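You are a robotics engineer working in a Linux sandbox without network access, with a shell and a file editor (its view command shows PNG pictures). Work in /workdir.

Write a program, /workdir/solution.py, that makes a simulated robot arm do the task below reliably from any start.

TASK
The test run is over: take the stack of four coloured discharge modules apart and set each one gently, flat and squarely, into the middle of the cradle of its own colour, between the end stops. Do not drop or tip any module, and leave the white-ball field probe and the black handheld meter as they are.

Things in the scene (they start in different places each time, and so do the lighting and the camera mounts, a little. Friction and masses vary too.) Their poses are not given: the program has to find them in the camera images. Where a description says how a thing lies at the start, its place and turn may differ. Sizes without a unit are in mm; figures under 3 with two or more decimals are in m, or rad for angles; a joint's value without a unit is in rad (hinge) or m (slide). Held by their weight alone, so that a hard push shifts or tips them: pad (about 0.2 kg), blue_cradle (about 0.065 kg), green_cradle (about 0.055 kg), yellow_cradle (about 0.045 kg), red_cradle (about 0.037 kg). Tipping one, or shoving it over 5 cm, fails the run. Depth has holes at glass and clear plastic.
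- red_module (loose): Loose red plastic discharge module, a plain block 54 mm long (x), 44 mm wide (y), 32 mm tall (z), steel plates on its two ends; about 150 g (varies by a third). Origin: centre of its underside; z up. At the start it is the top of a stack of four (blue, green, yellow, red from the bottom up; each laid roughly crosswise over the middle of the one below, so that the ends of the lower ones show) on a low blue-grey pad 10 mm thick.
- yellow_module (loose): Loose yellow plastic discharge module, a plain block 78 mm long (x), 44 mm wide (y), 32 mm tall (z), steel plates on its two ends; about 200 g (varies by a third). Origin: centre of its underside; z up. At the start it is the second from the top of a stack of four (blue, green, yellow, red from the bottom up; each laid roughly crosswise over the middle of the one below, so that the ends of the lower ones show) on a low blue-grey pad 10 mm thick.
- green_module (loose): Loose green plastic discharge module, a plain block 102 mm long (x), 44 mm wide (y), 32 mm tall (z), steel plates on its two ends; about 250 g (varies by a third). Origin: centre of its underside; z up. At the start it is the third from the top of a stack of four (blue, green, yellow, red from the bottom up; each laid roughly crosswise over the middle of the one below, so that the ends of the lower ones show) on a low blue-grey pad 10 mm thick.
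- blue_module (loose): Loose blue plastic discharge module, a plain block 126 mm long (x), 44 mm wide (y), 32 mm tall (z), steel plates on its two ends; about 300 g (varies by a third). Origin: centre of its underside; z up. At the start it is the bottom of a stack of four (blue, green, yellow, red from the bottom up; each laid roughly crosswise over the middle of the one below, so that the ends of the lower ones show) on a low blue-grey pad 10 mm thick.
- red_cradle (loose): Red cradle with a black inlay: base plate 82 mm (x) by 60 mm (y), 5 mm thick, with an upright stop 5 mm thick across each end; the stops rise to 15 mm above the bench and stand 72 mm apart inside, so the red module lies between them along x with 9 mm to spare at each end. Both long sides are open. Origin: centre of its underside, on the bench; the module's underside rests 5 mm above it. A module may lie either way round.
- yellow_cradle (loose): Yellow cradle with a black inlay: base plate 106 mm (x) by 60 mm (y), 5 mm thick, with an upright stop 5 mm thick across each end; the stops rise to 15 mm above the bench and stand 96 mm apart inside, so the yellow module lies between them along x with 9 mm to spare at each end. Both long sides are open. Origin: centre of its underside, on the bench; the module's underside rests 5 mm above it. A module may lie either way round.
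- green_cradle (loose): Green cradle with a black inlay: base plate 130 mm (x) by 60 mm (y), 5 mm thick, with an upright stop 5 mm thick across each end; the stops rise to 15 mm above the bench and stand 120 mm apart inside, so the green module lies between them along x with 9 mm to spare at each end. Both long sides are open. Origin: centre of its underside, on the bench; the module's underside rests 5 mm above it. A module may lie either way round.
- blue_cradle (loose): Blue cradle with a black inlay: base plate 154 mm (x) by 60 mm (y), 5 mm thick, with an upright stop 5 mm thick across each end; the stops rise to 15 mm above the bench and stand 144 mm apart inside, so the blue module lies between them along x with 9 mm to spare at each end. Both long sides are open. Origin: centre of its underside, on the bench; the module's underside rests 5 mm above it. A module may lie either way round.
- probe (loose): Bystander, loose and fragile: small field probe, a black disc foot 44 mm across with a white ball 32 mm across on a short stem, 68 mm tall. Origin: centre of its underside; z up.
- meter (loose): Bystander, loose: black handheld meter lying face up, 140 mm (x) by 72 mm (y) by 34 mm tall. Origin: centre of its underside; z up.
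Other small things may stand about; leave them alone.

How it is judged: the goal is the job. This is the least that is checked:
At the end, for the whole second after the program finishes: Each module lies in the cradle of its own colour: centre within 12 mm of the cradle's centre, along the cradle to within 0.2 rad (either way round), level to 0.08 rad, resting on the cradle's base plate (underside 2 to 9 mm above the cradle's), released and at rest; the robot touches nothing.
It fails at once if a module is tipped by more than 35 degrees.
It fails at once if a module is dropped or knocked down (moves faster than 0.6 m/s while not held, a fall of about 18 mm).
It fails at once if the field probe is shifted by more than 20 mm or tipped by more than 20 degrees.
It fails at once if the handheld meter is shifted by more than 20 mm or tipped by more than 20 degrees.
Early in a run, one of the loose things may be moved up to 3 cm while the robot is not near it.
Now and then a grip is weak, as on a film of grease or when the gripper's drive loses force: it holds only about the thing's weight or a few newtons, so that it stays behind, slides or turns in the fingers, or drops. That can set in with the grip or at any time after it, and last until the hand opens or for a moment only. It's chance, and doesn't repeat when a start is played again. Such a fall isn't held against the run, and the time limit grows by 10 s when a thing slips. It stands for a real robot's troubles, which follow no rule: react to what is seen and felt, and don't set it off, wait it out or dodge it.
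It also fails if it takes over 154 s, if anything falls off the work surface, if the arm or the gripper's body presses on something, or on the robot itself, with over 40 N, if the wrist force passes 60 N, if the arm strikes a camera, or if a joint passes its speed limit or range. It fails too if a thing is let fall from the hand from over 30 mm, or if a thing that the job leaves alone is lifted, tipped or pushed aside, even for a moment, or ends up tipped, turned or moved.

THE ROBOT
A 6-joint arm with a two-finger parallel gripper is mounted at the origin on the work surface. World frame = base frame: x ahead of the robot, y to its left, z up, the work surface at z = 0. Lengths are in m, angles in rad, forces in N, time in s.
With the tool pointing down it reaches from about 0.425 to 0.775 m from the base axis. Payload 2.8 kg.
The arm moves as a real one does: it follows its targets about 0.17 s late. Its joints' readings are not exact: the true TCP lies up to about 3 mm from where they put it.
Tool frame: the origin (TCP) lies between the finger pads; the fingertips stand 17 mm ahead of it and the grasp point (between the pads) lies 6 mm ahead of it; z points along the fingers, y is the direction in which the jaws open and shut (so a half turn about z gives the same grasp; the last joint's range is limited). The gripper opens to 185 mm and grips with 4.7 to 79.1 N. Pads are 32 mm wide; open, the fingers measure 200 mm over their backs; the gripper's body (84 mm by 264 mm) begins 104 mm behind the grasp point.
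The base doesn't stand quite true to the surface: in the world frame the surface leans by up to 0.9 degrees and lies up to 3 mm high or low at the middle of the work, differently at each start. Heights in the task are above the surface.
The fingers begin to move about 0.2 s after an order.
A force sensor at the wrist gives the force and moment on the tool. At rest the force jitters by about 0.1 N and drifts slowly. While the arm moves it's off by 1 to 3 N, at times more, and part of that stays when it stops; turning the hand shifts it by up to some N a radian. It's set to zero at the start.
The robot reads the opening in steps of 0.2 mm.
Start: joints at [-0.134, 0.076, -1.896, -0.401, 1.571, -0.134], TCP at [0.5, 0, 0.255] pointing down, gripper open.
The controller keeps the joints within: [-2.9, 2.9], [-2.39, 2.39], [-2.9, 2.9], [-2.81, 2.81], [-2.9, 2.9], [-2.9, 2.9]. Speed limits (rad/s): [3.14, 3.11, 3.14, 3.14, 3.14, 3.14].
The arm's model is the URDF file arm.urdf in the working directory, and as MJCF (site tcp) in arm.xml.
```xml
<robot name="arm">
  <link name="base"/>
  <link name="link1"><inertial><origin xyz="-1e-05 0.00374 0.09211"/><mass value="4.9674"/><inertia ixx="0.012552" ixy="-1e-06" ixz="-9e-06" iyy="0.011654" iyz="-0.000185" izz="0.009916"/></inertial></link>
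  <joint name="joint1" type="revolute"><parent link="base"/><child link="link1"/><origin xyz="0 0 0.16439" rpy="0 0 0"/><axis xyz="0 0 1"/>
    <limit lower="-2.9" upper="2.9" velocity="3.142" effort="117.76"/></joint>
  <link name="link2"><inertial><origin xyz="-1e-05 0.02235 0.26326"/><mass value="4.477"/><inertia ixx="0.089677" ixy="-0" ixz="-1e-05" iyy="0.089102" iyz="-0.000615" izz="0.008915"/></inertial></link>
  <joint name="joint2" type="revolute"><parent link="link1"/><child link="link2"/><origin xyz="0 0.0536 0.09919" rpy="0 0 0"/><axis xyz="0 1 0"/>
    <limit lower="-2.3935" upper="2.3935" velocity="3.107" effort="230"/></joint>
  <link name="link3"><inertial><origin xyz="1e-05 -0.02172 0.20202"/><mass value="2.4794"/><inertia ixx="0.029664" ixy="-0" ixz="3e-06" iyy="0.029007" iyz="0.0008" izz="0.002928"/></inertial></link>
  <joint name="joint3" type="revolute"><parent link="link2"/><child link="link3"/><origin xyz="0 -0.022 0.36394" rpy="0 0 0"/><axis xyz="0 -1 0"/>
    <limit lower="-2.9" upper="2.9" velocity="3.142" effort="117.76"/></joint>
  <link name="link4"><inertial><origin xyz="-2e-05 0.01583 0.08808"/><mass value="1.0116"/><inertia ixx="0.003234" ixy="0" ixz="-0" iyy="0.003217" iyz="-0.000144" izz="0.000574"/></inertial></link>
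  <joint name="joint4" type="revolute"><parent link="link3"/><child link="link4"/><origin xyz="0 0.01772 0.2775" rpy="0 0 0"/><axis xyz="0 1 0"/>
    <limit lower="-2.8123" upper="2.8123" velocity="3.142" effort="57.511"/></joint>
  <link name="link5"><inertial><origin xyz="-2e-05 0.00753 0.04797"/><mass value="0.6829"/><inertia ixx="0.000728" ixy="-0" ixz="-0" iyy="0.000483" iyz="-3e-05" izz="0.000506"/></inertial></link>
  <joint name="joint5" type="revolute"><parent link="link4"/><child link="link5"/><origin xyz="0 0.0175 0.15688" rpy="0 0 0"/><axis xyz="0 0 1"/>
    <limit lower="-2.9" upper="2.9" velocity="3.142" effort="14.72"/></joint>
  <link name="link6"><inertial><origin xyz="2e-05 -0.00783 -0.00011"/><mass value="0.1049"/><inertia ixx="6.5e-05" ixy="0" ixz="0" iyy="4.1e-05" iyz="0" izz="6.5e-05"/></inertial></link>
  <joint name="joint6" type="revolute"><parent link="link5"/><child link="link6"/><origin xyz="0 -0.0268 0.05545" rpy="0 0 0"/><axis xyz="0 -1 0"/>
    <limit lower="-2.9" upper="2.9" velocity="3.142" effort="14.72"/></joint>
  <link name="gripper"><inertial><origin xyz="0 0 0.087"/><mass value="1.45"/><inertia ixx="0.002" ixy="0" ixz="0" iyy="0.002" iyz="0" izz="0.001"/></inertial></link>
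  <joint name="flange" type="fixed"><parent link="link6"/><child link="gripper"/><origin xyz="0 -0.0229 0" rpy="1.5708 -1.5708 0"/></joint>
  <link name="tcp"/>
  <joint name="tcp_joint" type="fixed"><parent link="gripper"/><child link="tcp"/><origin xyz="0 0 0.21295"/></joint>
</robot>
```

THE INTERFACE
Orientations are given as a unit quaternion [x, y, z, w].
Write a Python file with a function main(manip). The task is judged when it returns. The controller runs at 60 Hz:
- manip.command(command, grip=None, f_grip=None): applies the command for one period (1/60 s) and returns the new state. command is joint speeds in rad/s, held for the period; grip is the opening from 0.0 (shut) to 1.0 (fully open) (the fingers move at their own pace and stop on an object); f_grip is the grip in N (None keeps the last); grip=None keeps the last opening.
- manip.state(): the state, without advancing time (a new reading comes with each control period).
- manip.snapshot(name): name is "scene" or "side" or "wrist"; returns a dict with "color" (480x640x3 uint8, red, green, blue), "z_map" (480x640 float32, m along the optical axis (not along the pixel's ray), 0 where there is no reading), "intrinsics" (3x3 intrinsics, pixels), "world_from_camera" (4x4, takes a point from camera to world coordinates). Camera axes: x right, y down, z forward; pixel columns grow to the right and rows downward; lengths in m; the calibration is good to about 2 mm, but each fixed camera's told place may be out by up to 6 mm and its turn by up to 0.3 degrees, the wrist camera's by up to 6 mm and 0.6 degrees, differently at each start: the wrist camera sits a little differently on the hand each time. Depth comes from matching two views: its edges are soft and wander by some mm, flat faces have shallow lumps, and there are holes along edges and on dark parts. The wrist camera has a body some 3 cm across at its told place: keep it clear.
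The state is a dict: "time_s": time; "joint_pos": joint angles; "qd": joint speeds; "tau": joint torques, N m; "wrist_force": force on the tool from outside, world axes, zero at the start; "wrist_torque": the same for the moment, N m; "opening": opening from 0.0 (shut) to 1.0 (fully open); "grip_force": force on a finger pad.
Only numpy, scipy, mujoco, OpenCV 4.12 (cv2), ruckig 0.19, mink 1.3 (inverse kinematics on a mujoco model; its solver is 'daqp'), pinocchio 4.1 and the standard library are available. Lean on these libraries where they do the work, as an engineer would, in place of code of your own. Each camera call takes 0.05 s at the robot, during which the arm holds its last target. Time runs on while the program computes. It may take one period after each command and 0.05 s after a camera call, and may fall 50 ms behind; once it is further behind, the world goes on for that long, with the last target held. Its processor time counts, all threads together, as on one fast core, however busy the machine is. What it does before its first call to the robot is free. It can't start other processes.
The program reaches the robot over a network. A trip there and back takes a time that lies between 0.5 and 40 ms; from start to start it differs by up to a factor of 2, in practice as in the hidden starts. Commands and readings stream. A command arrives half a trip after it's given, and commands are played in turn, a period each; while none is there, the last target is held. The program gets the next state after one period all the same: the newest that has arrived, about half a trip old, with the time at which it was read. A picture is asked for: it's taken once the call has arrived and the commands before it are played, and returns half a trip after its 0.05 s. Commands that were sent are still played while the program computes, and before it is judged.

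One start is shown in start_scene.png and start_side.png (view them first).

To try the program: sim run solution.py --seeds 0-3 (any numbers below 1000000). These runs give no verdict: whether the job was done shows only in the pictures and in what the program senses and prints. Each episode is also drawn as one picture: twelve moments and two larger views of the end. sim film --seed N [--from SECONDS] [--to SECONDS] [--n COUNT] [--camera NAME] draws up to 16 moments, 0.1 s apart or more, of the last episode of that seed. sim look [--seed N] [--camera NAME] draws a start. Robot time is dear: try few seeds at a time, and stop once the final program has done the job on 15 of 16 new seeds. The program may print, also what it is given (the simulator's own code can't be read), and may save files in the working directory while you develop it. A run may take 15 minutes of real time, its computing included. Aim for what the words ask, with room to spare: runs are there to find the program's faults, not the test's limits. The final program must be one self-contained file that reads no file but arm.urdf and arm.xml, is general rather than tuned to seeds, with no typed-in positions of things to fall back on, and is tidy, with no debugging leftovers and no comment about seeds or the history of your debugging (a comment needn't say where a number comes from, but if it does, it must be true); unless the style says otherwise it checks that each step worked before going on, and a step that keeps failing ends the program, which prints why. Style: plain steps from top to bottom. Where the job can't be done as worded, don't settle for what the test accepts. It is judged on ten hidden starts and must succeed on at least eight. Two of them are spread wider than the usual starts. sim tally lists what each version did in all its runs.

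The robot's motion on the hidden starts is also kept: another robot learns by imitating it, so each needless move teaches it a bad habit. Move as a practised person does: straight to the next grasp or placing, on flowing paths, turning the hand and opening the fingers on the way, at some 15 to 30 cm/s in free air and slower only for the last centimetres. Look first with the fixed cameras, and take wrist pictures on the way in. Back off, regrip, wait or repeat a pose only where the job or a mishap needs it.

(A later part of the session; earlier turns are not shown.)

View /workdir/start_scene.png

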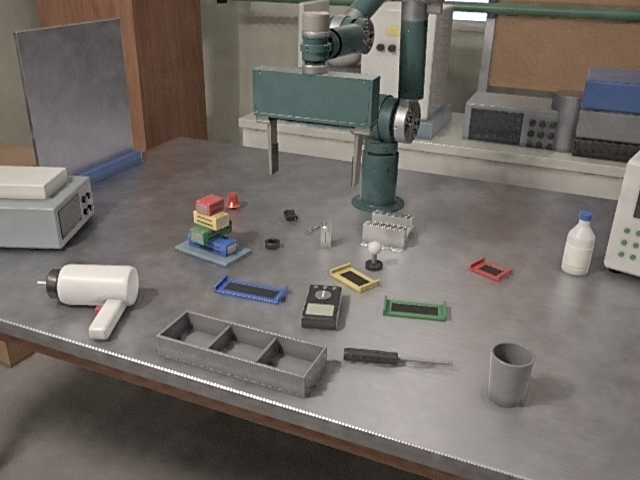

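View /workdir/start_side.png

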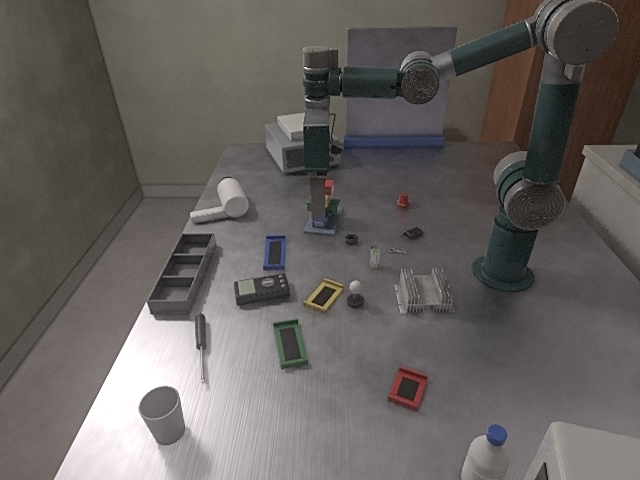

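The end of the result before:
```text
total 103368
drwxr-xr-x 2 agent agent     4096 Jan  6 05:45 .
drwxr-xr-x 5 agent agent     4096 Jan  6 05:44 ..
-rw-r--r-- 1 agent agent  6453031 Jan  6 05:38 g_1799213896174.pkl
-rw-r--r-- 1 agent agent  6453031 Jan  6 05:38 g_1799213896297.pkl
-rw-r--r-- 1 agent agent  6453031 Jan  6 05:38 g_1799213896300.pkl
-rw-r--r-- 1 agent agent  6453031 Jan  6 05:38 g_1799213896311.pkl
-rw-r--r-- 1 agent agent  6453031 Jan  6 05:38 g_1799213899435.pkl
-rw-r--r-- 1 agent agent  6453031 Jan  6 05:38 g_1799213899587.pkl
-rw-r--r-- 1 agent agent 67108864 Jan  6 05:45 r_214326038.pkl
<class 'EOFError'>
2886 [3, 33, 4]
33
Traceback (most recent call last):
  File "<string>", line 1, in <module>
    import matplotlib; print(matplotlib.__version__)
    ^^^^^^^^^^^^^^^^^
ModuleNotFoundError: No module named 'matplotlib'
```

```bash
cd /workdir; cat > plot.py <<'E'
import numpy as np,cv2,pickle,sys,mujoco
m=mujoco.MjModel.from_xml_path('arm.xml');D=mujoco.MjData(m)
def fk(q):
    D.qpos[:]=q;mujoco.mj_kinematics(m,D);return D.site_xpos[0].copy()
s0,log=pickle.load(open(sys.argv[1],'rb'))[:2]
t=np.array([l[2]['time_s'] for l in log]);qc=s0['joint_pos']+np.cumsum([l[0] for l in log],0)/60
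q=np.array([l[2]['joint_pos'] for l in log]);pc=np.array([fk(a) for a in qc]);p=np.array([fk(a) for a in q])
F=np.array([l[2]['wrist_force'] for l in log]);g=np.array([l[2]['opening']*185 for l in log]);gf=np.array([l[2]['grip_force'] for l in log])
gc=np.array([(l[1] if l[1] is not None else 1)*185 for l in log])
v=np.r_[np.zeros(2),np.linalg.norm(p[2:]-p[:-2],axis=1)/np.maximum(t[2:]-t[:-2],1e-3)]
a,b=(float(sys.argv[2]),float(sys.argv[3])) if len(sys.argv)>2 else (0,t[-1])
W=1800;rows=[]
for name,Y,lo,hi,st in(('z cmd/meas',np.c_[pc[:,2],p[:,2]]*1e3,0,260,20),('speed',v[:,None],0,.4,.1),('err mm',(p-pc)*1e3,-5,5,1),('F',F,-8,14,2),('gap,cmd,gripF',np.c_[g,gc,gf],0,90,10)):
    H=230;im=np.full((H,W,3),255,np.uint8);yy=lambda y:(H-1-(np.clip(y,lo,hi)-lo)/(hi-lo)*(H-1))
    for y in np.arange(lo,hi,st):cv2.line(im,(0,int(yy(y))),(W,int(yy(y))),(220,)*3);cv2.putText(im,'%g'%round(y,2),(0,int(yy(y))),0,.35,(0,0,0))
    for x in np.arange(np.ceil(a),b):X=int((x-a)/(b-a)*W);cv2.line(im,(X,0),(X,H),(220,)*3);cv2.putText(im,'%d'%x,(X,H-3),0,.35,(0,0,0))
    for k in range(Y.shape[1]):cv2.polylines(im,[np.c_[(t-a)/(b-a)*W,yy(Y[:,k])].astype(np.int32)],False,[(0,0,255),(0,160,0),(255,0,0)][k])
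    cv2.putText(im,name,(40,15),0,.5,(0,0,0));im[-1]=0;rows.append(im)
cv2.imwrite('pics/plot.png',np.vstack(rows))
E
python plot.py data/log1.pk 0 26; cp pics/plot.png pics/plot0.png;  python plot.py data/log1.pk 26 52
python - <<'E'
import pickle,cv2,numpy as np
S=[s for s in pickle.load(open('/workdir/data/shots1.pk','rb')) if s[0]=='wrist'][1:31]
ims=[cv2.resize(s[2]['color'][...,::-1],(320,240),interpolation=cv2.INTER_AREA) for s in S]
cv2.imwrite('/workdir/pics/f.png',np.vstack([np.hstack(ims[i:i+6]) for i in range(0,30,6)]))
E
```

View /workdir/pics/plot0.png

View /workdir/pics/plot.png

View /workdir/pics/f.png

```text
Traceback (most recent call last):
  File "<stdin>", line 4, in <module>
ValueError: all the input array dimensions except for the concatenation axis must match exactly, but along dimension 1, the array at index 0 has size 1920 and the array at index 4 has size 960
```

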